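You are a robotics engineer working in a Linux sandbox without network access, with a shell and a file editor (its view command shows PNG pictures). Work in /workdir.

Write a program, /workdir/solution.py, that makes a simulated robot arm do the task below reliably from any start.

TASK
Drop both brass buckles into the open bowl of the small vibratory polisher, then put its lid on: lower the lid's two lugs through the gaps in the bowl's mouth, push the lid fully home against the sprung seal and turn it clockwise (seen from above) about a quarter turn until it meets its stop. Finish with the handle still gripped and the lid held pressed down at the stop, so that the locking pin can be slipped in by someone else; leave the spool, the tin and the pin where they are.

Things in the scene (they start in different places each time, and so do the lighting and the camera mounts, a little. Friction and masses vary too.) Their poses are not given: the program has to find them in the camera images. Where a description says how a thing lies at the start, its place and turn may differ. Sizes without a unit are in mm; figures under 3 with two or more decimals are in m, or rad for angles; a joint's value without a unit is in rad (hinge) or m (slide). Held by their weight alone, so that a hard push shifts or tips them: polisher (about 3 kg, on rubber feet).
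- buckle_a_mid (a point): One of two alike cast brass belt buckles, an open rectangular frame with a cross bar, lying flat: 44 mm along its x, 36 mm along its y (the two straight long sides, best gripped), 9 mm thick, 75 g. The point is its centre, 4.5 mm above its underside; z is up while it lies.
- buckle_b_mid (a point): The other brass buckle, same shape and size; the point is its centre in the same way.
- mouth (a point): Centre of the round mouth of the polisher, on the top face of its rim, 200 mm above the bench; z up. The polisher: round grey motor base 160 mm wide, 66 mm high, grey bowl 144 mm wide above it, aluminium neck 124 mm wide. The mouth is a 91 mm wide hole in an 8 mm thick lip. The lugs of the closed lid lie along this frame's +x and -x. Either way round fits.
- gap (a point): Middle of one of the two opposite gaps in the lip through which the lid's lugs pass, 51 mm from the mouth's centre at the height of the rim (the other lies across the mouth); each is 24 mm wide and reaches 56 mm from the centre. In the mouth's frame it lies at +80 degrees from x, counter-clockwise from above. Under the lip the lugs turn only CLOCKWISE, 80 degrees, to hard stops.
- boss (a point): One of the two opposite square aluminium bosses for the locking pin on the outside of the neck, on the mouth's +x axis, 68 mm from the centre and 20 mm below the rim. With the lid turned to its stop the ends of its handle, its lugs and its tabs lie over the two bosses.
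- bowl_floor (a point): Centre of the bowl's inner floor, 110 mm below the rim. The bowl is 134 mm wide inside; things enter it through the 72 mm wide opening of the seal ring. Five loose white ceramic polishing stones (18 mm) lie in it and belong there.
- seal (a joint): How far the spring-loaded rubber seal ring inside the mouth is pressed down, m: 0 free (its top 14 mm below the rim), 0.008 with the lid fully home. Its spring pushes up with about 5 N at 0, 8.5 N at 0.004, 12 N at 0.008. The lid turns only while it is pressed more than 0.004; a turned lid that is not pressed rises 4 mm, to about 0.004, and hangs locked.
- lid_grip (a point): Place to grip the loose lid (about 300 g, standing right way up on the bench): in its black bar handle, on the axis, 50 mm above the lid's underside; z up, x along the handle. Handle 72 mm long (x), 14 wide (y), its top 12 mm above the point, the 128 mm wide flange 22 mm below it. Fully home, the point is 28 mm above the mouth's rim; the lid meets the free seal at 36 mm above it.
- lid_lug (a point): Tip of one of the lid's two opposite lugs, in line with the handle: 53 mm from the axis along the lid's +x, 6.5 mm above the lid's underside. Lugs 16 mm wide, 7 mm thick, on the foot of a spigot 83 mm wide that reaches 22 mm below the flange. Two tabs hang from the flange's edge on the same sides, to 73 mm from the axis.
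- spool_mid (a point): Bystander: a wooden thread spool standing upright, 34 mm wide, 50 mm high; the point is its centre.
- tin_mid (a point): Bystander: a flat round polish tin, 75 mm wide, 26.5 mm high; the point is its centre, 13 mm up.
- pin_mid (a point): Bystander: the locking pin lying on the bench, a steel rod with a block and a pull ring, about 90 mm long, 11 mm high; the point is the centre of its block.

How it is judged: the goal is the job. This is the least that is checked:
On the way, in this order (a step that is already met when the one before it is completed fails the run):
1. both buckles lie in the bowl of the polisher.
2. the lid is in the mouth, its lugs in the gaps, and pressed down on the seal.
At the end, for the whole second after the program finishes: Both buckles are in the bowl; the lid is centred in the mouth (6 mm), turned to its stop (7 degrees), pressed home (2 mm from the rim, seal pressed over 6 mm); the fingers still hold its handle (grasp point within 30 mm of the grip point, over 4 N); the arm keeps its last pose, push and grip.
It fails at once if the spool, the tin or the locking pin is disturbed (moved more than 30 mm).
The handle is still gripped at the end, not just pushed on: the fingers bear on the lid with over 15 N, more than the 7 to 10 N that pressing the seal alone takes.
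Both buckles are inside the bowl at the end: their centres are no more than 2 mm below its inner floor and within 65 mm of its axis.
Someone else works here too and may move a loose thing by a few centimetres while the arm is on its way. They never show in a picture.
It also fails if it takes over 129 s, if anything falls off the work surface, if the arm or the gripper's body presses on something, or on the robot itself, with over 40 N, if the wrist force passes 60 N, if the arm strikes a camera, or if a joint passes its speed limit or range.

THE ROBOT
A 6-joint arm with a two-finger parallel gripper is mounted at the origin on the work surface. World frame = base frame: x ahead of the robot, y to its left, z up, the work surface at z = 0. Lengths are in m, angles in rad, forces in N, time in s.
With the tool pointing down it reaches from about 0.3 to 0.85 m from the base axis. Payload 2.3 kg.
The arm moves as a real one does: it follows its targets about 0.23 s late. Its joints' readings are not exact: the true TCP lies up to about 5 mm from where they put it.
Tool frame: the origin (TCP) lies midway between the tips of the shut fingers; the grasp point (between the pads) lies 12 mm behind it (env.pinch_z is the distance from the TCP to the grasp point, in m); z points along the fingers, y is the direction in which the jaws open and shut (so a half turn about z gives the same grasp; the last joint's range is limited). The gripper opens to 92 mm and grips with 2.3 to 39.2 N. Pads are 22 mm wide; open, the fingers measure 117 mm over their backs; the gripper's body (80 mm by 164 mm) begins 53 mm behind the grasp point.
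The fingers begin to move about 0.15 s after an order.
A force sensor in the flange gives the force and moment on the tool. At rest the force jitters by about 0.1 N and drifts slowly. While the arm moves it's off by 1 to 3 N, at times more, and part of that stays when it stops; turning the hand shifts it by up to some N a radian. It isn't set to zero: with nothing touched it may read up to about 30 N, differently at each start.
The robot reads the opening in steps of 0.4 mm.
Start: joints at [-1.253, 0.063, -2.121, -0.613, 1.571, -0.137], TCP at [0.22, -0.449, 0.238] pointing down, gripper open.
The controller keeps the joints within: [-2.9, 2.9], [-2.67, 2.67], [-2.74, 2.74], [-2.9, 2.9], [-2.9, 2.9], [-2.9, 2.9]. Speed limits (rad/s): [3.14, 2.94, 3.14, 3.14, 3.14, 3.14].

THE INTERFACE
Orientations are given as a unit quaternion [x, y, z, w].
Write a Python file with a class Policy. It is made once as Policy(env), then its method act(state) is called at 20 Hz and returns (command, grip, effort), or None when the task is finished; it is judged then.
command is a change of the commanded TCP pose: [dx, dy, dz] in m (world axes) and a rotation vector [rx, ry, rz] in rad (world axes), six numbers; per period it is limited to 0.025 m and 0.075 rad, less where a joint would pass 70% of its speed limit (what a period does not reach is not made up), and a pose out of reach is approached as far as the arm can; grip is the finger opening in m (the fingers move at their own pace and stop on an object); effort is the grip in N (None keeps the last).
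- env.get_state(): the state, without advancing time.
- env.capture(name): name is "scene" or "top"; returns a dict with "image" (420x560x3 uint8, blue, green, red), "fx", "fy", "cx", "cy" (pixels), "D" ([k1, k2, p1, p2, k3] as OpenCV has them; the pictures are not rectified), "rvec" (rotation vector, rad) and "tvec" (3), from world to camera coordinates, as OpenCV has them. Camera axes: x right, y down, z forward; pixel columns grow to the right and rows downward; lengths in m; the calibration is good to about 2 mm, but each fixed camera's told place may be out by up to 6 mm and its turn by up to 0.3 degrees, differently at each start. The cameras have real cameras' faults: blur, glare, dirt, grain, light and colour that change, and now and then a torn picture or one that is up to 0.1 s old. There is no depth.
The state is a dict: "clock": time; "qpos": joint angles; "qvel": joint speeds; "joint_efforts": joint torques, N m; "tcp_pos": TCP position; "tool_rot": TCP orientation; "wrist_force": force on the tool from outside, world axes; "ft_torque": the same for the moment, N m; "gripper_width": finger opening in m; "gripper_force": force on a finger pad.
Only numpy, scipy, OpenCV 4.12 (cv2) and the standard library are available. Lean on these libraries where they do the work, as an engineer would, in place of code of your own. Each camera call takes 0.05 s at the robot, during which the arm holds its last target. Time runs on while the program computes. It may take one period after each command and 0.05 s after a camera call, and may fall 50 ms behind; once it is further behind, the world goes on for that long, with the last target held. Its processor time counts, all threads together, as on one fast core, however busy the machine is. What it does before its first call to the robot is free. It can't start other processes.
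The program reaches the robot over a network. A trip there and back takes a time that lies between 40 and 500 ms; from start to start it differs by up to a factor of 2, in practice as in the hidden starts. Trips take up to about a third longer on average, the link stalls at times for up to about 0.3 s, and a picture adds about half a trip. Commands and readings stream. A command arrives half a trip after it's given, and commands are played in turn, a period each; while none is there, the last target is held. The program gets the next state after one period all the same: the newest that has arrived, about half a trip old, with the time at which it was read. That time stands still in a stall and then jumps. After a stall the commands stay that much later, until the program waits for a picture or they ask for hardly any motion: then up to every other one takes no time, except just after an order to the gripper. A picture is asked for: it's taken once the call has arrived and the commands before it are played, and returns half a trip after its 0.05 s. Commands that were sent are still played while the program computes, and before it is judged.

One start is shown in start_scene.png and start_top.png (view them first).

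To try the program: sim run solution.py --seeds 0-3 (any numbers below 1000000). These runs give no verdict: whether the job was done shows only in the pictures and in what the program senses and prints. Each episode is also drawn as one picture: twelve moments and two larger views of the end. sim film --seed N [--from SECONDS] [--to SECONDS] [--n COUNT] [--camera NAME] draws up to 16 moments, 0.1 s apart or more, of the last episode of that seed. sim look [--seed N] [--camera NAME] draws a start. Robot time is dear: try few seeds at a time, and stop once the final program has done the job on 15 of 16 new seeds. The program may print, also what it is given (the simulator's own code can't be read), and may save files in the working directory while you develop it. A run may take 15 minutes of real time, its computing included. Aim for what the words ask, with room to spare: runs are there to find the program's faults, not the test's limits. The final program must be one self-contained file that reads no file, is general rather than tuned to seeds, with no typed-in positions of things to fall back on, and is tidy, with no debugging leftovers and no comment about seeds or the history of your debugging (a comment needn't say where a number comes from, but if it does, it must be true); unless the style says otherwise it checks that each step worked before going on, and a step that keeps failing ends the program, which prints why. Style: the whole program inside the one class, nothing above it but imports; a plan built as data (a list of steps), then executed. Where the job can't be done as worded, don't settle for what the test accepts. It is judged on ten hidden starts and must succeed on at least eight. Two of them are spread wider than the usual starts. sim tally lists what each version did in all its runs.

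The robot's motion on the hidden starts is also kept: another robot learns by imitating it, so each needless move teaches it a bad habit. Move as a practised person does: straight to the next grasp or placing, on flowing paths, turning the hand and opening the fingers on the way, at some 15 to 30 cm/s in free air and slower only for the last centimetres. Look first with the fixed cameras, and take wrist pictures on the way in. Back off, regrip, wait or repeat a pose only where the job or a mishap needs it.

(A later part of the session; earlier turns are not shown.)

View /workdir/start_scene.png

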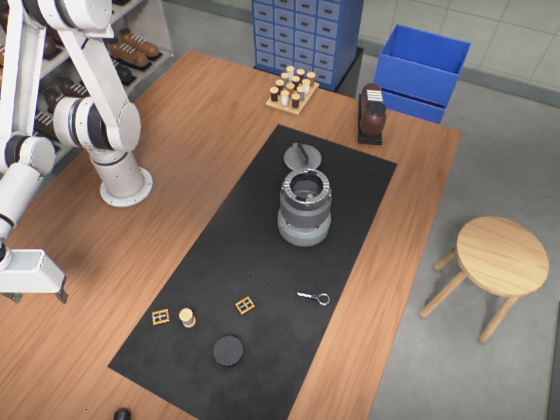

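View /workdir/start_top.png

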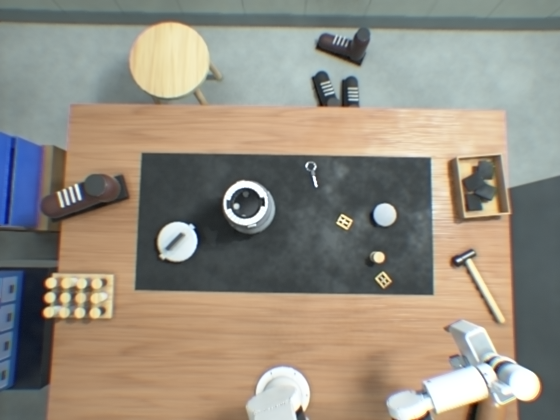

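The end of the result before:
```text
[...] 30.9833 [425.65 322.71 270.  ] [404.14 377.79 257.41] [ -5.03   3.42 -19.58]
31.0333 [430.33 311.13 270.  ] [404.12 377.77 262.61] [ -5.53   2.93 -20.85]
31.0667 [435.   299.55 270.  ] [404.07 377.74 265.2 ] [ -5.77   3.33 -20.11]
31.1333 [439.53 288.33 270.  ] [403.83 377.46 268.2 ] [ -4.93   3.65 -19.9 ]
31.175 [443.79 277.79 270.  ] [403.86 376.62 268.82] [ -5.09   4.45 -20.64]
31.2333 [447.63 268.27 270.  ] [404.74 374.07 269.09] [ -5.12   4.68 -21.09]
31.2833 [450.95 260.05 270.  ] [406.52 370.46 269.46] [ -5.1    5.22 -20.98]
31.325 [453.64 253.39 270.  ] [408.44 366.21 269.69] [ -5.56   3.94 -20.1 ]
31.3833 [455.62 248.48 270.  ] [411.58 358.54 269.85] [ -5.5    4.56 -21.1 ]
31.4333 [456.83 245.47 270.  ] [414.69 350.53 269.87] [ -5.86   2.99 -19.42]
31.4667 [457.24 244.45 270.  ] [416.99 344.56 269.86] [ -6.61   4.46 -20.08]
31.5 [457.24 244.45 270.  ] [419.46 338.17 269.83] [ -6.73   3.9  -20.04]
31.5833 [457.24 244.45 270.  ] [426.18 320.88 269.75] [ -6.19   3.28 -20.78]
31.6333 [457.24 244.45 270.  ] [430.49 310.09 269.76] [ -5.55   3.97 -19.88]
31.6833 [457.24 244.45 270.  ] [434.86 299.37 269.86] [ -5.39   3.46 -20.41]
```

```bash
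cd /workdir; cat > solution.py <<'E'
import itertools

import cv2
import numpy as np
from scipy import fft
from scipy.optimize import least_squares
from scipy.spatial.transform import Rotation


class Policy:
    """Drops two buckles into the polisher, then fits, presses and turns its bayonet lid.

    A hand pose is (x, y, z, yaw, lean): the TCP, the heading of the tool's x axis, and how far
    the hand leans towards that heading. A thing's pose is (x, y, yaw). Every step is a generator
    that yields one hand pose per period and raises Failed when its check does not hold.
    """

    PERIOD = 0.05
    TRIES = 4
    TIME_LIMIT = 122.0
    SPEED, SPIN, ACCELERATION = 0.28, 1.2, 0.8
    START_SAG = 0.0008          # the resting arm reads this far below its first target

    RIM_Z, GRIP_Z, FLANGE_Z = 0.200, 0.050, 0.028
    HOME_DEPTH = 0.022          # of the lid's underside below the rim
    LOCK_TURN = np.radians(80)
    PRESS = 17.0                # N; the seal takes 12 of them, the rim the rest
    SENSOR_BACK = 0.19          # from the TCP to the force sensor

    # Upright cylinders (radius, height) that the hand has to keep clear of.
    BULK = {"mouth": [(0.075, 0.200), (0.081, 0.066)], "lid": [(0.073, 0.028), (0.037, 0.062)],
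            "buckle": [(0.028, 0.009)], "spool": [(0.017, 0.050)], "tin": [(0.0375, 0.027)]}
    # Boxes (low corner, high corner) of body, bracket and wrist, with z from the TCP up the hand.
    HAND = [((-0.040, -0.082, 0.064), (0.040, 0.082, 0.160)),
            ((-0.075, -0.025, 0.085), (-0.040, 0.025, 0.150)),
            ((-0.042, -0.042, 0.160), (0.042, 0.042, 0.330))]

    class Failed(Exception):
        """A step's check did not hold."""

    class Thing:
        """A thing's best pose, and its pose as each camera, with its own error, would see it."""

        def __init__(self, kind, pose, seen):
            self.kind, self.pose, self.seen = kind, pose, seen

        def shift(self, change):
            self.pose = self.pose + change
            self.seen = {camera: pose + change for camera, pose in self.seen.items()}

    # ---------------------------------------------------------------- the plan

    def __init__(self, env):
        self.env = env
        self.models = self.build_models()
        self.state = self.pose = self.rotation = self.start = None
        self.grip, self.effort = 0.092, 20.0
        self.cameras = {}
        self.mouth = self.lid = self.target = None
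        self.buckles, self.bystanders = [], []
        self.dropped = 0
        self.lid_hold = self.seat = None
        # (name, action, the step to go back to if it fails)
        self.plan = [
            ("survey", self.survey, "survey"),
            ("pick first buckle", lambda: self.pick_buckle(1), "survey"),
            ("drop first buckle", lambda: self.drop_buckle(1), "survey"),
            ("pick second buckle", lambda: self.pick_buckle(2), "survey"),
            ("drop second buckle", lambda: self.drop_buckle(2), "survey"),
            ("pick lid", self.pick_lid, "survey"),
            ("line lid up", self.line_up, "line lid up"),
            ("insert lid", self.insert, "line lid up"),
            ("press lid home", self.press_home, "line lid up"),
            ("turn lid", self.turn_to_stop, "turn lid"),
            ("hold lid", self.hold, "hold lid"),
        ]
        self.program = self.execute()

    def execute(self):
        names = [name for name, _, _ in self.plan]
        failures = dict.fromkeys(names, 0)
        index = 0
        while index < len(self.plan):
            name, action, back = self.plan[index]
            try:
                yield from action()
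                index += 1
            except self.Failed as reason:
                failures[name] += 1
                if failures[name] >= self.TRIES:
                    print(f"Giving up: '{name}' keeps failing: {reason}")
                    return
                print(f"'{name}' failed: {reason}; going back to '{back}'")
                index = names.index(back)
        print("Done: the lid is held home at its stop.")

    def act(self, state):
        self.state = state
        if self.pose is None:
            self.rotation = Rotation.from_quat(state["tool_rot"])
            self.pose = np.r_[state["tcp_pos"] + [0, 0, self.START_SAG], self.measured_yaw(), 0.0]
            self.start = self.pose.copy()
        if state["clock"] > self.TIME_LIMIT:
            print("Giving up: out of time.")
            return None
        pose = next(self.program, None)
        if pose is None:
            return None
        rotation = Rotation.from_euler("ZYX", [pose[3], pose[4], np.pi])
        command = np.r_[pose[:3] - self.pose[:3], (rotation * self.rotation.inv()).as_rotvec()]
        self.pose, self.rotation = np.array(pose), rotation
        return command, self.grip, self.effort

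    # ---------------------------------------------------------------- the steps

    def survey(self):
        """Find everything with both cameras, from the start pose where the arm hides nothing."""
        if np.linalg.norm(self.pose[:3] - self.start[:3]) > 0.01:
            yield from self.open_to(max(self.grip, self.state["gripper_width"] + 0.016))
            yield from self.follow(self.route(self.start, rise=0.07))
            yield from self.settle()
        views = [self.picture("top"), self.picture("scene")]
        mouths = self.find(views, "mouth", 1)
        lids = self.find(views, "lid", 1, avoid=mouths)
        buckles = self.find(views, "buckle", 2, avoid=mouths + lids)
        if not mouths or not lids:
            raise self.Failed("the polisher or its lid is not in sight")
        if len(buckles) + self.dropped < 2:
            raise self.Failed("a buckle is not in sight")
        self.mouth, self.lid, self.dropped = mouths[0], lids[0], 2 - len(buckles)
        self.buckles = sorted(buckles, key=lambda b: self.apart(b.pose, self.pose)
                              - self.apart(b.pose, self.mouth.pose))
        self.bystanders = self.find_bystanders(views)

    def pick_buckle(self, number):
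        if self.dropped >= number:
            return
        goal, width = yield from self.reach_for(self.buckles[0])
        yield from self.close_on_bench(goal[2] - 0.0025)
        if not width - 0.004 < self.state["gripper_width"] < 0.048:
            raise self.Failed("the fingers did not close on the buckle's sides")
        self.buckles.pop(0)

    def drop_buckle(self, number):
        if self.dropped >= number:
            return
        for _ in range(self.TRIES):
            goal = np.r_[self.mouth.pose[:2], self.RIM_Z + 0.006, self.pose[3:]]
            goal[2] += 0.011 * abs(np.sin(goal[4]))
            goal[3] = np.clip(goal[3], *self.yaw_range(goal))
            yield from self.follow(self.route(goal, rise=0.02, load="buckle"))
            if not self.track(self.mouth, self.picture("scene"), least=0.45):
                break
        yield from self.settle(0.003)
        if self.state["gripper_force"] < 0.3 * self.effort or self.state["gripper_width"] < 0.02:
            raise self.Failed("the buckle slipped out on the way")
        yield from self.open_to(self.state["gripper_width"] + 0.018)
        self.dropped = number

    def pick_lid(self):
        yield from self.reach_for(self.lid)
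        yield from self.settle(0.006)
        self.grip, self.effort = 0.0, 39.0
        yield from self.wait_until(lambda: self.state["gripper_force"] > 30, 2.5)
        if not 0.011 < self.state["gripper_width"] < 0.019:
            raise self.Failed("the fingers did not close on the lid's handle")
        self.lid_hold = {"height": self.state["tcp_pos"][2], "yaw": self.pose[3], "along": 0.0,
                         "offset": self.lid.pose[:2] - self.pose[:2]}

    def line_up(self):
        """Hold the lid over the mouth and measure both in one camera, whose error then cancels."""
        hold = self.lid_hold
        goal = np.r_[self.mouth.pose[:2] - self.turned(hold["offset"], self.mouth.pose[2] - hold["yaw"]),
                     self.RIM_Z + hold["height"] + 0.045, 0.0, self.pose[4]]
        low, high = self.yaw_range(goal)
        goal[3] = self.nearest_yaw(self.mouth.pose[2], low + self.LOCK_TURN, high)
        goal[:2] = self.mouth.pose[:2] - self.turned(hold["offset"], goal[3] - hold["yaw"])
        yield from self.follow(self.route(goal, rise=0.015, load="lid"))
        yield from self.settle(0.003)
        view = self.picture("scene")
        if not 0.011 < self.state["gripper_width"] < 0.019:
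            raise self.Failed("the lid slipped out on the way")
        if self.track(self.mouth, view, least=0.45):
            raise self.Failed("the polisher has been moved")
        lid = self.measure_held_lid(view)
        miss = self.mouth.seen["scene"][:2] - lid[:2]
        # The part of the miss that turns with the hand is the grip's offset along the handle.
        at_pick, now = self.heading(hold["yaw"]), self.heading(goal[3])
        error = np.linalg.lstsq(np.vstack([np.eye(2) - np.outer(now, at_pick), 0.5 * np.eye(2)]),
                                np.r_[-miss, 0, 0], rcond=None)[0]
        hold["along"] = -error @ at_pick
        self.seat = goal + np.r_[miss, 0, 0, 0]

    def insert(self):
        """Lower spigot and lugs through the lip; where they catch, step away from that side."""
        seat = self.seat
        level = self.RIM_Z + self.lid_hold["height"]
        first = seat.copy()
        for twist in np.radians([0, 0, 3, -3, 0, 6, -6, 0]):
            seat[2], seat[3] = level + 0.002, first[3] + twist
            free = self.wrench()
            yield from self.follow(self.route(seat, fall=0.01, load="lid", clear=False))
            caught = yield from self.lower(level - 0.016, level - 0.001, 0.0035, free, 4.5,
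                                           through=level - 0.0065)
            if not caught:
                self.lid_hold["free"] = free
                return
            yield from self.wait_until(lambda: False, 0.2)
            force, moment = np.split(self.wrench() - free, 2)
            lever = np.array([-moment[1], moment[0]]) / max(force[2], 2.0)
            print(f"The lid caught on the lip, {np.hypot(*lever) * 1000:.0f} mm off its axis")
            if np.hypot(*lever) > 0.015:
                seat[:2] -= 0.003 * lever / np.hypot(*lever)
            yield from self.follow(self.line(np.r_[self.pose[:2], level + 0.005, self.pose[3:]]))
            yield from self.settle()
        raise self.Failed("the lugs do not pass the gaps")

    def press_home(self):
        """Press until the force rises past the seal's, which is where the flange meets the rim."""
        home = self.RIM_Z + self.lid_hold["height"] - self.HOME_DEPTH
        met = yield from self.lower(home - 0.009, home, 0.003, self.lid_hold["free"], self.PRESS - 2)
        reached = self.state["tcp_pos"][2]
        if not met or reached > home + 0.005:
            raise self.Failed(f"the lid stopped {(reached - home) * 1000:.0f} mm from its home")
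        self.lid_hold["home"] = reached
        yield np.r_[self.pose[:2], reached - 0.0022, self.pose[3:]]

    def turn_to_stop(self):
        """Turn about the lid's axis, yielding to side forces, until the moment shows the stop."""
        hold = self.lid_hold
        stop = self.nearest_yaw(self.mouth.pose[2], near=self.seat[3]) - self.LOCK_TURN
        rate, drag = 0.0, [0.35]
        for _ in range(int(9 / self.PERIOD)):
            load, left = self.wrench() - hold["free"], self.measured_yaw() - stop
            if left > np.radians(7):
                drag.append(load[5])
            if load[5] > min(np.median(drag[-15:]) + 0.3, 0.85):
                break
            rate = min(rate + 0.12, 0.8, 0.12 + 3.0 * max(self.pose[3] - stop, 0))
            floor = max(min(stop - np.radians(0.5), self.measured_yaw() - np.radians(2.5)),
                        stop - np.radians(12))
            yield self.eased(max(self.pose[3] - rate * self.PERIOD, floor), load)
        else:
            raise self.Failed("no stop was felt")
        if left > np.radians(7):
            yield from self.follow(self.line(np.r_[self.pose[:2], self.pose[2] - 0.0007,
                                                   self.measured_yaw() + 0.03, self.pose[4]]))
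            yield from self.settle()
            raise self.Failed(f"the lid jammed {np.degrees(left):.0f} degrees before its stop")
        yield self.eased(max(self.pose[3], self.measured_yaw() - np.radians(0.5)), load)

    def hold(self):
        """Check the push and the grip that the arm is going to keep."""
        for _ in range(int(0.7 / self.PERIOD)):
            yield self.eased(self.pose[3], self.wrench() - self.lid_hold["free"])
        push = (self.wrench() - self.lid_hold["free"])[2]
        if push < 13.0 or self.state["tcp_pos"][2] > self.lid_hold["home"] + 0.001:
            yield self.pose - [0, 0, 0.0008, 0, 0]
            raise self.Failed(f"the lid is pressed with only {push:.0f} N")
        if self.state["gripper_force"] < 25:
            raise self.Failed("the grip on the handle is loose")

    # ---------------------------------------------------------------- grasping and contact

    def reach_for(self, thing):
        """Go to the grasp, looking once more from the last point that leaves the thing in sight."""
        self.target = thing
        goal, width, opening = self.choose_grasp(thing)
        path = self.route(goal, rise=0.015 if self.dropped else 0.0, fall=0.035)
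        cut, cameras = self.last_sight(path, thing)
        for count, pose in enumerate(self.timed(path[:cut + 1], slow_end=False)):
            if count == 6:
                self.grip = opening
            yield pose
        self.grip = opening
        for camera in cameras:
            view = self.picture(camera)
            moved = self.track(thing, view, least=0.6)
            if moved is not None:
                break
        else:
            raise self.Failed(f"the {thing.kind} is no longer in sight")
        if self.dropped:
            self.check_dropped(view)
        if moved:
            goal, width, self.grip = self.choose_grasp(thing)
            path, cut = self.route(goal, fall=0.035), 0
        free = self.wrench()
        for pose in self.timed(path[cut:]):
            if np.linalg.norm((self.wrench() - free)[:3]) > 15:
                self.target = None
                raise self.Failed(f"the hand met something on its way to the {thing.kind}")
            yield pose
        self.target = None
        return goal, width

    def choose_grasp(self, thing):
        """The plainest grasp that keeps the hand clear of the neighbours: pose, width, opening."""
        if thing.kind == "lid":
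            sides, leans, slacks = [(0.0, 0.014, 0.0)], [0, 10, -10, 20, -20], [0.042]
        else:
            sides = [(0.0, 0.036, 0.0), (np.pi / 2, 0.044, 3.0)]
            leans, slacks = [0, 10, -10, 20, -20, 30, -30], [0.026, 0.018]
        obstacles = self.obstacles()
        options = []
        for (turn, width, cost), flip, lean, slack in itertools.product(
                sides, range(-1, 2), np.radians(leans), slacks):
            yaw = self.nearest_yaw(thing.pose[2] + turn) + flip * np.pi
            low, high = self.yaw_range(thing.pose)
            if not low <= yaw <= high or abs(yaw - self.pose[3]) > 1.1 * np.pi:
                continue
            if thing.kind == "lid":
                z = self.GRIP_Z - self.env.pinch_z * np.cos(lean)
            else:
                z = 0.0045 + 0.011 * abs(np.sin(lean))
            pose = np.r_[thing.pose[:2] - self.env.pinch_z * np.sin(lean) * self.heading(yaw), z, yaw, lean]
            room = self.clearance(pose[None], self.hand_points(width + slack), obstacles)[0]
            cost += (abs(yaw - self.pose[3]) + 6 * abs(lean) + 250 * (slacks[0] - slack)
                     + 600 * max(0.016 - room, 0) + 1500 * max(0.008 - room, 0))
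            options.append((cost, pose, width, width + slack))
        return min(options, key=lambda option: option[0])[1:]

    def close_on_bench(self, goal):
        """Sink the last millimetres while the fingers close, rising again if they touch the bench."""
        free = self.wrench()
        for _ in range(int(4 / self.PERIOD)):
            z, pose = self.state["tcp_pos"][2], self.pose.copy()
            if z > goal + 0.011:
                free = self.wrench()
            elif (self.wrench() - free)[2] > 5:
                goal = max(goal, z + 0.001)
            pose[2] = max(goal, min(pose[2], z - 0.0016))
            if z < goal + 0.008:
                self.grip, self.effort = 0.0, 20.0
            if self.grip == 0 and self.state["gripper_force"] > 16 and self.state["gripper_width"] < 0.055:
                return
            yield pose

    def lower(self, goal, safe, lead, free, limit, through=-np.inf):
        """Sink until the force passes the limit (True) or the reading passes `through` (False).

        Readings come late, so below `safe` the target stays within `lead` of the last reading:
        that bounds the force of a contact however slow the link is.
        """
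        for _ in range(int(6 / self.PERIOD)):
            z = self.state["tcp_pos"][2]
            if (self.wrench() - free)[2] > limit:
                return True
            if z < through:
                break
            lowest = max(goal, min(safe, z - lead), self.pose[2] - 0.03 * self.PERIOD)
            yield np.r_[self.pose[:2], min(self.pose[2], lowest), self.pose[3:]]
        return False

    def eased(self, yaw, load):
        """The pose turned to `yaw` about the lid's axis and moved a little with any side force."""
        hold, pose = self.lid_hold, self.pose.copy()
        axis = self.turned(hold["offset"], pose[3] - hold["yaw"]) + hold["along"] * self.heading(pose[3])
        side = np.hypot(*load[:2])
        pose[:2] += axis - self.turned(axis, yaw - pose[3])
        pose[:2] += load[:2] / max(side, 1) * np.clip(side - 5, 0, 10) * 0.0003 * self.PERIOD
        pose[3] = yaw
        return pose

    def wrench(self):
        """Force, and moment about the TCP."""
        back = Rotation.from_quat(self.state["tool_rot"]).apply([0, 0, -self.SENSOR_BACK])
        force = np.asarray(self.state["wrist_force"])
        return np.r_[force, self.state["ft_torque"] + np.cross(back, force)]

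    def open_to(self, width):
        self.grip = min(width, 0.092)
        yield from self.wait_until(lambda: self.state["gripper_width"] > self.grip - 0.01, 2.0)

    def settle(self, within=0.0015):
        yield from self.wait_until(
            lambda: np.linalg.norm(self.state["tcp_pos"] - self.pose[:3]) < within, 1.5)

    def wait_until(self, condition, timeout):
        for _ in range(round(timeout / self.PERIOD)):
            if condition():
                return
            yield self.pose

    # ---------------------------------------------------------------- paths

    def route(self, goal, rise=0.0, fall=0.0, load=None, clear=True):
        """The shortest of a family of arcs that keeps clear, with upright ends if asked for."""
        up = np.array([0, 0, 1.0, 0, 0])
        first, last = self.pose + rise * up, goal + fall * up
        t = np.linspace(0, 1, 41)[:, None]
        span = min(self.apart(first, last), 0.2)
        paths = []
        for a, b in itertools.product([0.25 * span * (rise > 0), 0.08, 0.15, 0.22, 0.3, 0.4],
                                      [0.25 * span, 0.08, 0.15, 0.22, 0.3, 0.4]):
            b *= fall > 0 or b > 0.25 * span or last[2] < first[2]
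            arc = ((1 - t) ** 3 * first + 3 * t * (1 - t) ** 2 * (first + a * up)
                   + 3 * t ** 2 * (1 - t) * (last + b * up) + t ** 3 * last)
            paths.append(arc)
        paths.sort(key=lambda arc: np.linalg.norm(np.diff(arc[:, :3], axis=0), axis=1).sum())
        best, least = paths[0], np.inf
        points, obstacles = self.hand_points(max(self.grip, 0.04), load), self.obstacles(load)
        ends = self.clearance(np.array([first, last]), points, obstacles)
        for arc in paths if clear else []:
            arc = arc[::2]
            wanted = np.minimum(0.025, np.minimum(
                ends[0] + 0.2 * np.linalg.norm(arc[:, :2] - first[:2], axis=1),
                ends[1] + 0.2 * np.linalg.norm(arc[:, :2] - last[:2], axis=1)))
            lack = (wanted - self.clearance(arc, points, obstacles)).max()
            if lack < least - 0.002:
                best, least = next(p for p in paths if p is arc.base), lack
            if lack < 0.002:
                break
        return np.vstack([np.linspace(self.pose, first, 6)[:-1], best, np.linspace(last, goal, 9)[1:]])

    def line(self, goal):
        return np.linspace(self.pose, goal, 12)

    def timed(self, path, slow_end=True):
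        """The path sampled once per period, easing in and out and slow on the last centimetres."""
        change = np.diff(path, axis=0)
        length = np.maximum(np.linalg.norm(change[:, :3], axis=1),
                            np.linalg.norm(change[:, 3:], axis=1) * self.SPEED / self.SPIN)
        s = np.r_[0, np.cumsum(length)]
        if s[-1] < 1e-5:
            return path[-1:]
        fine = np.linspace(0, s[-1], 300)
        speed = np.minimum(np.sqrt(2 * self.ACCELERATION * np.minimum(fine, s[-1] - fine)) + 0.01, self.SPEED)
        if slow_end:
            speed = np.minimum(speed, 0.025 + 2.8 * (s[-1] - fine))
        clock = np.r_[0, np.cumsum(2 * np.diff(fine) / (speed[1:] + speed[:-1]))]
        ticks = np.linspace(0, clock[-1], int(np.ceil(clock[-1] / self.PERIOD)) + 1)[1:]
        along = np.interp(ticks, clock, fine)
        return np.column_stack([np.interp(along, s, column) for column in path.T])

    def follow(self, path):
        yield from self.timed(path)

    def obstacles(self, load=None):
        """Rows of (x, y, radius, height)."""
        things = [self.mouth, *self.buckles] + ([] if load == "lid" else [self.lid])
        rows = [(*thing.pose[:2], *size) for thing in things if thing is not self.target
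                for size in self.BULK[thing.kind]]
        return np.array(rows + self.bystanders)

    def hand_points(self, opening, load=None):
        """Points on the undersides of the hand, the fingers and what they carry."""
        def outline(low, high, z, count):
            corners = np.array([low[:2], (high[0], low[1]), high[:2], (low[0], high[1]), low[:2]])
            ring = np.linspace(corners[:-1], corners[1:], count, endpoint=False).reshape(-1, 2)
            return np.c_[ring, np.full(len(ring), z)]

        parts = [outline(*self.HAND[0], self.HAND[0][0][2], 6), outline(*self.HAND[1], self.HAND[1][0][2], 2),
                 outline((-0.011, -opening / 2 - 0.0125), (0.011, opening / 2 + 0.0125), 0.0, 2)]
        if load == "buckle":
            parts.append(outline((-0.024, -0.018), (0.024, 0.018), -0.003, 2))
        if load == "lid":
            parts.append(outline((-0.065, -0.055), (0.065, 0.055), -self.lid_hold["height"], 4))
        return np.vstack(parts)

    @staticmethod
    def clearance(poses, points, obstacles):
        """For each pose, the least distance from the hand's points to an obstacle."""
        world = points @ Rotation.from_euler("ZY", poses[:, 3:]).as_matrix().transpose(0, 2, 1)
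        offset = (world + poses[:, None, :3])[:, :, None]
        radial = np.hypot(offset[..., 0] - obstacles[:, 0], offset[..., 1] - obstacles[:, 1]) - obstacles[:, 2]
        return np.maximum(radial, offset[..., 2] - obstacles[:, 3]).min(axis=(1, 2))

    def last_sight(self, path, thing):
        """The last point of the path, clear above the thing, from which a camera still sees it."""
        outline, z = self.models[thing.kind]
        points = self.placed(outline[::8] * [1.3, 1.3, 1, 1], thing.pose)[0]
        high = np.flatnonzero(path[:, 2] > path[-1, 2] + 0.06)
        for index in high[::-1]:
            for cameras in (["scene", "top"], ["top", "scene"]):
                if self.hidden(points, z, self.cameras[cameras[0]], path[index]).mean() < 0.2:
                    return index, cameras
        return high[len(high) // 2], ["top", "scene"]

    def hidden(self, points, z, eye, pose, forearm=True):
        """Which points at height z the arm or the polisher hides from the eye."""
        points = np.c_[points, np.full(len(points), z)]
        share = np.arange(0.005, pose[2] + 0.35 - z, 0.012)[:, None, None] / (eye[2] - z)
        rays = points + share * (eye - points)
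        local = (rays - pose[:3]) @ Rotation.from_euler("ZY", pose[3:]).as_matrix()
        hit = np.any([((local > low) & (local < high)).all(2) for low, high in self.HAND], axis=0)
        hit |= (np.linalg.norm(rays[..., :2] - self.mouth.pose[:2], axis=2) < 0.07) & (rays[..., 2] < self.RIM_Z)
        if forearm:
            outward = pose[:2] / np.hypot(*pose[:2])
            hit |= ((np.abs(rays[..., :2] @ [-outward[1], outward[0]]) < 0.07)
                    & ((rays[..., :2] - pose[:2]) @ outward < 0) & (rays[..., 2] > pose[2] + 0.23))
        return hit.any(0)

    def yaw_range(self, place):
        """Headings that keep the last joint well within its range at this place."""
        middle = np.arctan2(place[1], place[0]) - 0.14
        return middle - 2.45, middle + 2.45

    def nearest_yaw(self, yaw, low=-np.inf, high=np.inf, near=None):
        """The half-turn equivalent of `yaw` within the limits that needs the least turning."""
        near = self.pose[3] if near is None else near
        options = [yaw + k * np.pi for k in range(-4, 5) if low <= yaw + k * np.pi <= high]
        return min(options, key=lambda option: abs(option - near))

    def measured_yaw(self):
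        x = Rotation.from_quat(self.state["tool_rot"]).apply([1, 0, 0])
        yaw = np.arctan2(x[1], x[0])
        return yaw if self.pose is None else yaw + 2 * np.pi * round((self.pose[3] - yaw) / (2 * np.pi))

    @staticmethod
    def heading(yaw):
        return np.array([np.cos(yaw), np.sin(yaw)])

    @staticmethod
    def turned(vectors, angle):
        c, s = np.cos(angle), np.sin(angle)
        return vectors @ np.array([[c, s], [-s, c]])

    @staticmethod
    def apart(a, b):
        return np.hypot(a[0] - b[0], a[1] - b[1])

    @staticmethod
    def difference(a, b):
        """a - b for things that look the same after a half turn."""
        return np.r_[a[:2] - b[:2], (a[2] - b[2] + np.pi / 2) % np.pi - np.pi / 2]

    # ---------------------------------------------------------------- finding things

    def picture(self, camera):
        view = dict(self.env.capture(camera), name=camera)
        view["R"] = cv2.Rodrigues(np.asarray(view["rvec"], float))[0]
        view["grey"] = cv2.cvtColor(view["image"], cv2.COLOR_BGR2GRAY).astype(np.float32)
        self.cameras[camera] = -view["R"].T @ view["tvec"]
        self.state = self.env.get_state()
        return view

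    def find(self, views, kind, count, avoid=(), centre=(0.5, 0.0), half=(0.33, 0.62), least=0.55):
        """Up to `count` things of a kind, where the two cameras agree on one."""
        outline, z = self.models[kind]
        step = 0.0025
        turns = np.radians(np.arange(0, 180, 18)) if kind == "buckle" else [0.0]
        (one, _, origin), (two, _, _) = [self.match(v, outline, z, centre, half, turns, step) for v in views]
        near = np.ones((13, 13), np.uint8)
        total = np.maximum(one + cv2.dilate(two, near), two + cv2.dilate(one, near)) / 2
        for thing in avoid:
            cell = np.rint((thing.pose[:2] - origin) / step).astype(int).tolist()
            cv2.circle(total, cell, int(self.BULK[thing.kind][0][0] / step), -1, -1)
        things = []
        for _ in range(count + 2):
            _, best, _, cell = cv2.minMaxLoc(total)
            if best < 0.35 or len(things) == count:
                break
            cv2.circle(total, cell, int(0.035 / step), -1, -1)
            (top, a), (scene, b) = [self.locate(v, kind, origin + step * np.array(cell), 0.02) for v in views]
            if min(a, b) > least and self.apart(top, scene) < 0.025:
                gap = self.difference(scene, top)
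                share = 0.35 if abs(gap[2]) < 0.1 else float(b > a)
                things.append(self.Thing(kind, top + gap * [0.5, 0.5, share], {"top": top, "scene": scene}))
            elif max(a, b) > 0.8:
                pose = top if a > b else scene
                if kind != "mouth":
                    offset = self.mouth_offset * (1 if a > b else 0)
                    top = pose if a > b else pose - self.mouth_offset
                    things.append(self.Thing(kind, top + self.mouth_offset / 2,
                                             {"top": top, "scene": top + self.mouth_offset}))
            if kind == "mouth" and things:
                self.mouth_offset = np.r_[gap[:2], 0.0]
        return things

    def find_bystanders(self, views):
        """Cylinders for what lies near the buckles: spool, tin, and thin bright things like the pin."""
        rows = []
        for buckle in self.buckles:
            for kind in ("spool", "tin"):
                rows += [(*thing.pose[:2], *self.BULK[kind][0]) for thing in self.find(
                    views, kind, 1, self.buckles, buckle.pose, (0.14, 0.14), least=0.7)]
            step, ridges = 0.002, []
            for view in views:
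                image, _ = self.plan_view(view, buckle.seen[view["name"]], (0.07, 0.07), 0.005, step)
                ridge = cv2.morphologyEx(cv2.GaussianBlur(image, (0, 0), 0.8), cv2.MORPH_TOPHAT, np.ones((7, 7)))
                ridges.append(cv2.dilate(ridge, np.ones((2, 2))) > 18)
            specks = np.argwhere((ridges[0] & ridges[1])[::2, ::2])[:, ::-1] * 2 * step - 0.07
            specks = specks[(np.abs(self.turned(specks, -buckle.pose[2])) > [0.029, 0.025]).any(1)]
            rows += [(*(buckle.pose[:2] + speck), 0.001, 0.011) for speck in specks[::len(specks) // 15 + 1]]
        return rows

    def track(self, thing, view, least):
        """Look for a thing near its place: True if it has moved, False if not, None if unseen."""
        before = thing.seen[view["name"]]
        pose, score = self.locate(view, thing.kind, before, 0.012)
        if score < 0.75:
            pose, score = max((pose, score), self.locate(view, thing.kind, before, 0.07), key=lambda r: r[1])
        others = [b for b in self.buckles if b is not thing and b.kind == thing.kind]
        if score < least or any(self.apart(pose, b.seen[view["name"]]) < 0.01 for b in others):
            return None
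        change = self.difference(pose, before)
        if np.hypot(*change[:2]) < 0.004 and abs(change[2]) < np.radians(8):
            return False
        print(f"The {thing.kind} has moved by {np.hypot(*change[:2]) * 1000:.0f} mm")
        thing.shift(change)
        return True

    def check_dropped(self, view):
        """No dropped buckle may have stayed on the rim or bounced out onto the bench."""
        outline, z = self.models["buckle"]
        mouth = self.mouth.seen[view["name"]]
        pose, score = self.locate(view, "buckle", mouth, 0.06, z=self.RIM_Z)
        if score > 0.75 and self.apart(pose, mouth) > 0.028:
            raise self.Failed("a buckle is lying on the polisher's rim")
        score, _, origin = self.match(view, outline, z, mouth, (0.22, 0.22),
                                      np.radians(np.arange(0, 180, 18)), 0.0025)
        eye = self.cameras[view["name"]]
        for cell in np.argwhere(score > 0.72):
            place = origin + 0.0025 * cell[::-1]
            if (all(self.apart(place, b.pose) > 0.09 for b in self.buckles)
                    and not self.hidden(place[None], z, eye, self.pose)[0]):
                raise self.Failed("a dropped buckle is lying on the bench")

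    def measure_held_lid(self, view):
        hold, outline = self.lid_hold, self.models["lid"][0]
        z = self.pose[2] - hold["height"] + self.FLANGE_Z
        guess = np.r_[self.mouth.seen["scene"][:2], self.pose[3]]
        score, _, origin = self.match(view, outline, z, guess, (0.02, 0.02), [guess[2]], 0.0015)
        _, best, _, cell = cv2.minMaxLoc(score)
        if best < 0.3:
            raise self.Failed("the lid in the hand is not in sight")
        guess[:2] = origin + 0.0015 * np.array(cell)
        return self.refine(view, outline, z, guess)

    # ---------------------------------------------------------------- outlines in pictures

    def build_models(self):
        """Each kind's outline, as rows (x, y, normal towards the darker side), and its height."""
        def arc(radius, sign, skip=0.0):
            angle = np.linspace(0, 2 * np.pi, 2 * int(np.pi * radius / 0.003), endpoint=False)
            normal = self.heading(angle).T
            return np.c_[radius * normal, sign * normal][np.abs(radius * normal[:, 1]) >= skip]

        def edges(a, b, normal, count):
            rows = np.c_[np.linspace(a, b, count), np.tile(normal, (count, 1))]
            rows = np.vstack([rows, rows * [1, -1, 1, -1]])
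            return np.vstack([rows, -rows])

        mouth = np.vstack([arc(0.0617, 1, 0.014), arc(0.045, -1, 0.016),
                           edges((0.046, 0.0132), (0.052, 0.0135), (0, -1), 6),
                           edges((0.0555, 0.002), (0.055, 0.008), (-1, 0), 2)])
        lid = np.vstack([arc(0.064, 1, 0.014),
                         edges((0.067, 0.0095), (0.071, 0.009), (0, 1), 5),
                         edges((0.073, 0.001), (0.073, 0.006), (1, 0), 3)])
        buckle = np.vstack([edges((0.001, 0.018), (0.019, 0.018), (0, 1), 7),
                            edges((0.022, 0.001), (0.022, 0.015), (1, 0), 6),
                            edges((0.005, 0.012), (0.014, 0.012), (0, -1), 5),
                            edges((0.016, 0.004), (0.016, 0.010), (-1, 0), 3),
                            edges((0.006, 0.0025), (0.013, 0.0025), (0, 1), 4),
                            edges((0.003, 0.005), (0.003, 0.009), (1, 0), 2)])
        return {"mouth": (mouth, self.RIM_Z), "lid": (lid, self.FLANGE_Z), "buckle": (buckle, 0.008),
                "spool": (arc(0.017, 1), 0.050), "tin": (arc(0.0375, 1), 0.0265)}

    def placed(self, outline, pose):
        return self.turned(outline[:, :2], pose[2]) + pose[:2], self.turned(outline[:, 2:], pose[2])

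    @staticmethod
    def plan_view(view, centre, half, z, step):
        """The picture resampled on the level plane z (columns along x, rows along y), and its origin."""
        size = (2 * np.ceil(np.asarray(half) / step - 1e-6) + 1).astype(int)
        origin = np.asarray(centre[:2]) - step * (size - 1) / 2
        R = view["R"]
        rays = np.c_[R[:, 0] * step, R[:, 1] * step, R @ np.r_[origin, z] + view["tvec"]]
        K = np.array([[view["fx"], 0, view["cx"]], [0, view["fy"], view["cy"]], [0, 0, 1]])
        u, v = cv2.initUndistortRectifyMap(K, np.asarray(view["D"], float), None, np.linalg.inv(rays),
                                           tuple(size.tolist()), cv2.CV_32FC1)
        return cv2.remap(view["grey"], u, v, cv2.INTER_CUBIC, borderMode=cv2.BORDER_REPLICATE), origin

    def match(self, view, outline, z, centre, half, turns, step):
        """On a grid of places: how well edge directions fit the outline (-1 to 1), at which turn."""
        reach = int(np.ceil(np.hypot(*outline[:, :2].T).max() / step)) + 1
        image, origin = self.plan_view(view, centre, np.asarray(half) + reach * step, z, step)
        image = cv2.GaussianBlur(image, (0, 0), 0.0013 / step)
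        fall = -(cv2.Sobel(image, -1, 1, 0) + 1j * cv2.Sobel(image, -1, 0, 1)) / (8000 * step)
        fall = (fall / np.hypot(np.abs(fall), 2.0)).astype(np.complex64)
        templates = np.zeros((len(turns), 2 * reach + 1, 2 * reach + 1), np.complex64)
        for template, turn in zip(templates, turns):
            points, normals = self.placed(outline, np.array([0, 0, turn]))
            cells = np.rint(points / step).astype(int) + reach
            np.add.at(template, (cells[:, 1], cells[:, 0]), normals @ [1, 1j] / len(points))
        shape = [fft.next_fast_len(n) for n in fall.shape]
        scores = fft.ifft2(fft.fft2(fall, shape) * fft.fft2(templates, shape).conj()).real
        scores = scores[:, :fall.shape[0] - 2 * reach, :fall.shape[1] - 2 * reach]
        return scores.max(0), np.asarray(turns)[scores.argmax(0)], origin + reach * step

    def locate(self, view, kind, centre, radius, z=None):
        """The best pose of a kind of thing near a place in one picture, and its score."""
        outline, height = self.models[kind]
        z = height if z is None else z
        step = 0.002
        turns = [0.0] if kind in ("spool", "tin") else np.radians(np.arange(0, 180, 6))
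        score, turn, origin = self.match(view, outline, z, centre, (radius, radius), turns, step)
        _, best, _, cell = cv2.minMaxLoc(score)
        return self.refine(view, outline, z, np.r_[origin + step * np.array(cell), turn[cell[::-1]]]), best

    def refine(self, view, outline, z, pose):
        """Fit the outline to the nearest edges, allowing for the glow that swells bright things."""
        step = 0.001
        image, origin = self.plan_view(view, pose, [np.hypot(*outline[:, :2].T).max() + 0.015] * 2, z, step)
        image = cv2.GaussianBlur(image, (0, 0), 1.0)
        stay = np.diag([0.1, 0.1, 0.002, 1.0])
        pose = np.array(pose, float)
        for span in (0.005, 0.0035, 0.0035):
            points, normals = self.placed(outline, pose)
            along = np.arange(-span, span + 1e-6, step / 4)
            uv = ((points[:, None] + normals[:, None] * along[:, None] - origin) / step).astype(np.float32)
            fall = -4 * np.gradient(cv2.remap(image, uv[..., 0], uv[..., 1], cv2.INTER_CUBIC), axis=1)
            fall = cv2.GaussianBlur(fall, (0, 1), 2.0)
            peak = fall.argmax(1)
            weight = np.clip(fall.max(1) / 8, 0, 1) * (peak > 0) * (peak < len(along) - 1)
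            arm = points - pose[:2]
            slopes = np.c_[normals, arm[:, 0] * normals[:, 1] - arm[:, 1] * normals[:, 0], np.ones(len(arm))]
            A, b = np.vstack([weight[:, None] * slopes, stay]), np.r_[weight * along[peak], np.zeros(4)]
            pose += least_squares(lambda d: A @ d - b, np.zeros(4), jac=lambda d: A.copy(),
                                  loss="cauchy", f_scale=0.001, max_nfev=12).x[:3]
        return pose
E
cat > dbg_tail.py <<'E'


import pickle, time, os
_P = Policy
class Policy(_P):
    PROBE = False
    def __init__(s, env):
        s.log=[]; s.pics=[]; s.tag=''; s.extra={}; s.id=None
        super().__init__(env)
        def wrap(n,f):
            def g():
                s.tag=n; t=s.state['clock']; yield from f(); s.times.append('%s %.1f'%(n.replace(' ',''),s.state['clock']))
            return g
        s.times=[]
        s.plan[:]=[(n,wrap(n,f),b) for n,f,b in s.plan]
    def picture(s,c):
        v=super().picture(c); s.pics.append((s.tag,s.pose.copy(),s.state,{k:x for k,x in v.items() if k!='grey'})); return v
    def choose_grasp(s,t):
        r=super().choose_grasp(t); print('grasp',t.kind,r[0].round(3),r[1:], 'room %.3f'%s.clearance(r[0][None],s.hand_points(r[2]),s.obstacles())[0]); return r
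    def track(s,t,v,least):
        r=super().track(t,v,least)
        if t.kind!='mouth' or r is not False: print(' look',t.kind,v['name'],r,'dist %.2f z %.2f t %.1f'%(s.apart(s.pose,t.pose),s.pose[2],s.state['clock']))
        return r
    def line_up(s):
        yield from super().line_up()
        s.extra['line']=(s.pose.copy(),s.seat.copy(),dict(s.lid_hold),s.mouth.pose,dict(s.mouth.seen),len(s.pics)-1)
        print('miss',((s.seat-s.pose)[:2]*1e3).round(1),'along %.1f'%(s.lid_hold['along']*1e3))
        if s.PROBE: s.picture('top'); s.picture('scene')
    def insert(s):
        yield from super().insert()
        if s.PROBE:
            s.tag='probe'; c=s.pose.copy(); c[2]=s.RIM_Z+s.lid_hold['height']-.010
            yield c; yield from s.wait_until(lambda:False,.6); f=s.wrench()
            for a in (np.pi/2,0):
                e=[]
                for sg in (1,-1):
                    d=sg*s.heading(c[3]+a)
                    for _ in range(100):
                        if (s.wrench()-f)[:2]@d<-2.5: break
                        yield s.pose+np.r_[d*.00022,0,0,0]
                    e.append(s.state['tcp_pos'][:2].copy())
                    yield np.r_[e[-1]-d*.003,c[2:]]
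                    yield from s.wait_until(lambda:False,.4)
                h=s.heading(c[3]+a); print('play %.1f'%((e[0]-e[1])@h*1e3),end=' ')
                c[:2]+=h*(((e[0]+e[1])/2-c[:2])@h); yield c.copy(); yield from s.wait_until(lambda:False,.5)
            s.extra['truth']=c.copy(); print('truth-seat',((c-s.seat)[:2]*1e3).round(1))
    def act(s,st):
        r=super().act(st)
        s.log.append((s.tag,s.pose.copy(),st,s.grip))
        if r is None or len(s.log)%100==0:
            if s.mouth is not None and s.id is None: s.id='%03d_%03d'%(s.mouth.pose[0]*1e3,abs(s.mouth.pose[1])*1e3); print('id',s.id)
            if r is None or s.PROBE: pickle.dump((s.log,s.pics,s.extra),open('data/r_%s.pkl'%s.id,'wb'))
        if r is None:
            print(' | '.join(s.times))
            if s.lid_hold and 'home' in s.lid_hold:
                h=s.lid_hold; stop=s.nearest_yaw(s.mouth.pose[2],near=s.seat[3])-s.LOCK_TURN
                print('end load',(s.wrench()-h['free']).round(2),'home err %.1f'%((h['home']-h['height']-.178)*1e3),'z-home %.1f'%((st['tcp_pos'][2]-h['home'])*1e3),'left %.1f'%np.degrees(s.measured_yaw()-stop),'grip',st['gripper_force'],'q6 %.2f'%max(abs(l[2]['qpos'][5]) for l in s.log))
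        return r
E
cat solution.py dbg_tail.py | sed 's/PROBE = False/PROBE = True/' > dbg.py; sim run dbg.py --seeds 0-1
```

```text
seed 0: ran (72.96 s, 4.34 s of it while the program computed)
  peaks (forces smoothed over 0.04 s; joint_speed as a share of its limit): {'wrist_N': 11.94, 'joint_speed': 0.24}
  printed:
    grasp buckle [ 0.533 -0.416  0.004 -0.526  0.   ] (0.036, 0.05399999999999999) room 0.014
     look buckle scene False dist 0.02 z 0.07 t 4.0
    id 505_123
    'drop first buckle' failed: the buckle slipped out on the way; going back to 'survey'
    grasp buckle [ 0.526 -0.43   0.004 -0.534  0.   ] (0.036, 0.062) room 0.025
     look buckle scene False dist 0.02 z 0.07 t 17.4
    'pick first buckle' failed: the fingers did not close on the buckle's sides; going back to 'survey'
    grasp buckle [ 0.514 -0.453  0.004 -0.524  0.   ] (0.036, 0.062) room 0.041
     look buckle scene False dist 0.02 z 0.07 t 26.6
    The mouth has moved by 0 mm
     look mouth scene True dist 0.00 z 0.21 t 32.4
    The mouth has moved by 0 mm
     look mouth scene True dist 0.00 z 0.21 t 33.7
    The mouth has moved by 0 mm
     look mouth scene True dist 0.00 z 0.21 t 34.8
    The mouth has moved by 0 mm
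     look mouth scene True dist 0.00 z 0.21 t 36.0
    'drop first buckle' failed: the buckle slipped out on the way; going back to 'survey'
    grasp buckle [ 0.507 -0.466  0.004 -0.512  0.   ] (0.036, 0.062) room 0.041
     look buckle scene False dist 0.02 z 0.07 t 43.7
    'drop first buckle' failed: the buckle slipped out on the way; going back to 'survey'
    grasp buckle [ 0.5   -0.481  0.004 -0.511  0.   ] (0.036, 0.062) room 0.310
     look buckle scene False dist 0.02 z 0.07 t 57.3
    'pick first buckle' failed: the fingers did not close on the buckle's sides; going back to 'survey'
    grasp buckle [ 0.487 -0.505  0.004 -0.521  0.   ] (0.036, 0.062) room 0.039
     look buckle scene False dist 0.02 z 0.07 t 65.6
    Giving up: 'drop first buckle' keeps failing: the buckle slipped out on the way
    survey 0.9 | pickfirstbuckle 5.9 | survey 14.8 | survey 24.0 | pickfirstbuckle 28.7 | survey 41.3 | pickfirstbuckle 45.7 | survey 54.7 | survey 63.5 | pickfirstbuckle 67.6
seed 1: ran (81.3 s, 5.03 s of it while the program computed)
  peaks (forces smoothed over 0.04 s; joint_speed as a share of its limit): {'wrist_N': 15.03, 'joint_speed': 0.49}
  printed:
    grasp buckle [ 0.533 -0.282  0.004 -2.592  0.   ] (0.036, 0.062) room 0.042
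     look buckle scene False dist 0.07 z 0.10 t 3.4
    id 525_329
    'drop first buckle' failed: the buckle slipped out on the way; going back to 'survey'
    grasp buckle [ 0.541 -0.295  0.004 -2.6    0.   ] (0.036, 0.062) room 0.041
     look buckle scene False dist 0.07 z 0.10 t 17.5
    'drop first buckle' failed: the buckle slipped out on the way; going back to 'survey'
    grasp buckle [ 0.55  -0.307  0.004 -2.595  0.   ] (0.036, 0.062) room 0.041
     look buckle scene False dist 0.07 z 0.10 t 31.7
    'drop first buckle' failed: the buckle slipped out on the way; going back to 'survey'
    grasp buckle [ 0.558 -0.32   0.004 -2.599  0.   ] (0.036, 0.062) room 0.042
     look buckle scene False dist 0.07 z 0.10 t 46.0
    'pick first buckle' failed: the fingers did not close on the buckle's sides; going back to 'survey'
    grasp buckle [ 0.569 -0.337  0.004 -2.602  0.   ] (0.036, 0.062) room 0.042
     look buckle scene False dist 0.07 z 0.10 t 55.3
    'pick first buckle' failed: the fingers did not close on the buckle's sides; going back to 'survey'
    grasp buckle [ 0.581 -0.354  0.004 -2.612  0.   ] (0.036, 0.062) room 0.042
     look buckle scene False dist 0.07 z 0.10 t 64.7
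    'pick first buckle' failed: the fingers did not close on the buckle's sides; going back to 'survey'
    grasp buckle [ 0.597 -0.381  0.004 -2.632  0.   ] (0.036, 0.062) room 0.120
     look buckle scene False dist 0.06 z 0.09 t 74.6
    Giving up: 'pick first buckle' keeps failing: the fingers did not close on the buckle's sides
    survey 0.7 | pickfirstbuckle 5.6 | survey 15.2 | pickfirstbuckle 19.7 | survey 29.4 | pickfirstbuckle 33.9 | survey 43.5 | survey 52.7 | survey 62.1 | survey 71.5
seed 0 drawn, picture: /workdir/pics/film_16_0.png
seed 1 drawn, picture: /workdir/pics/film_16_1.png
2 run
```

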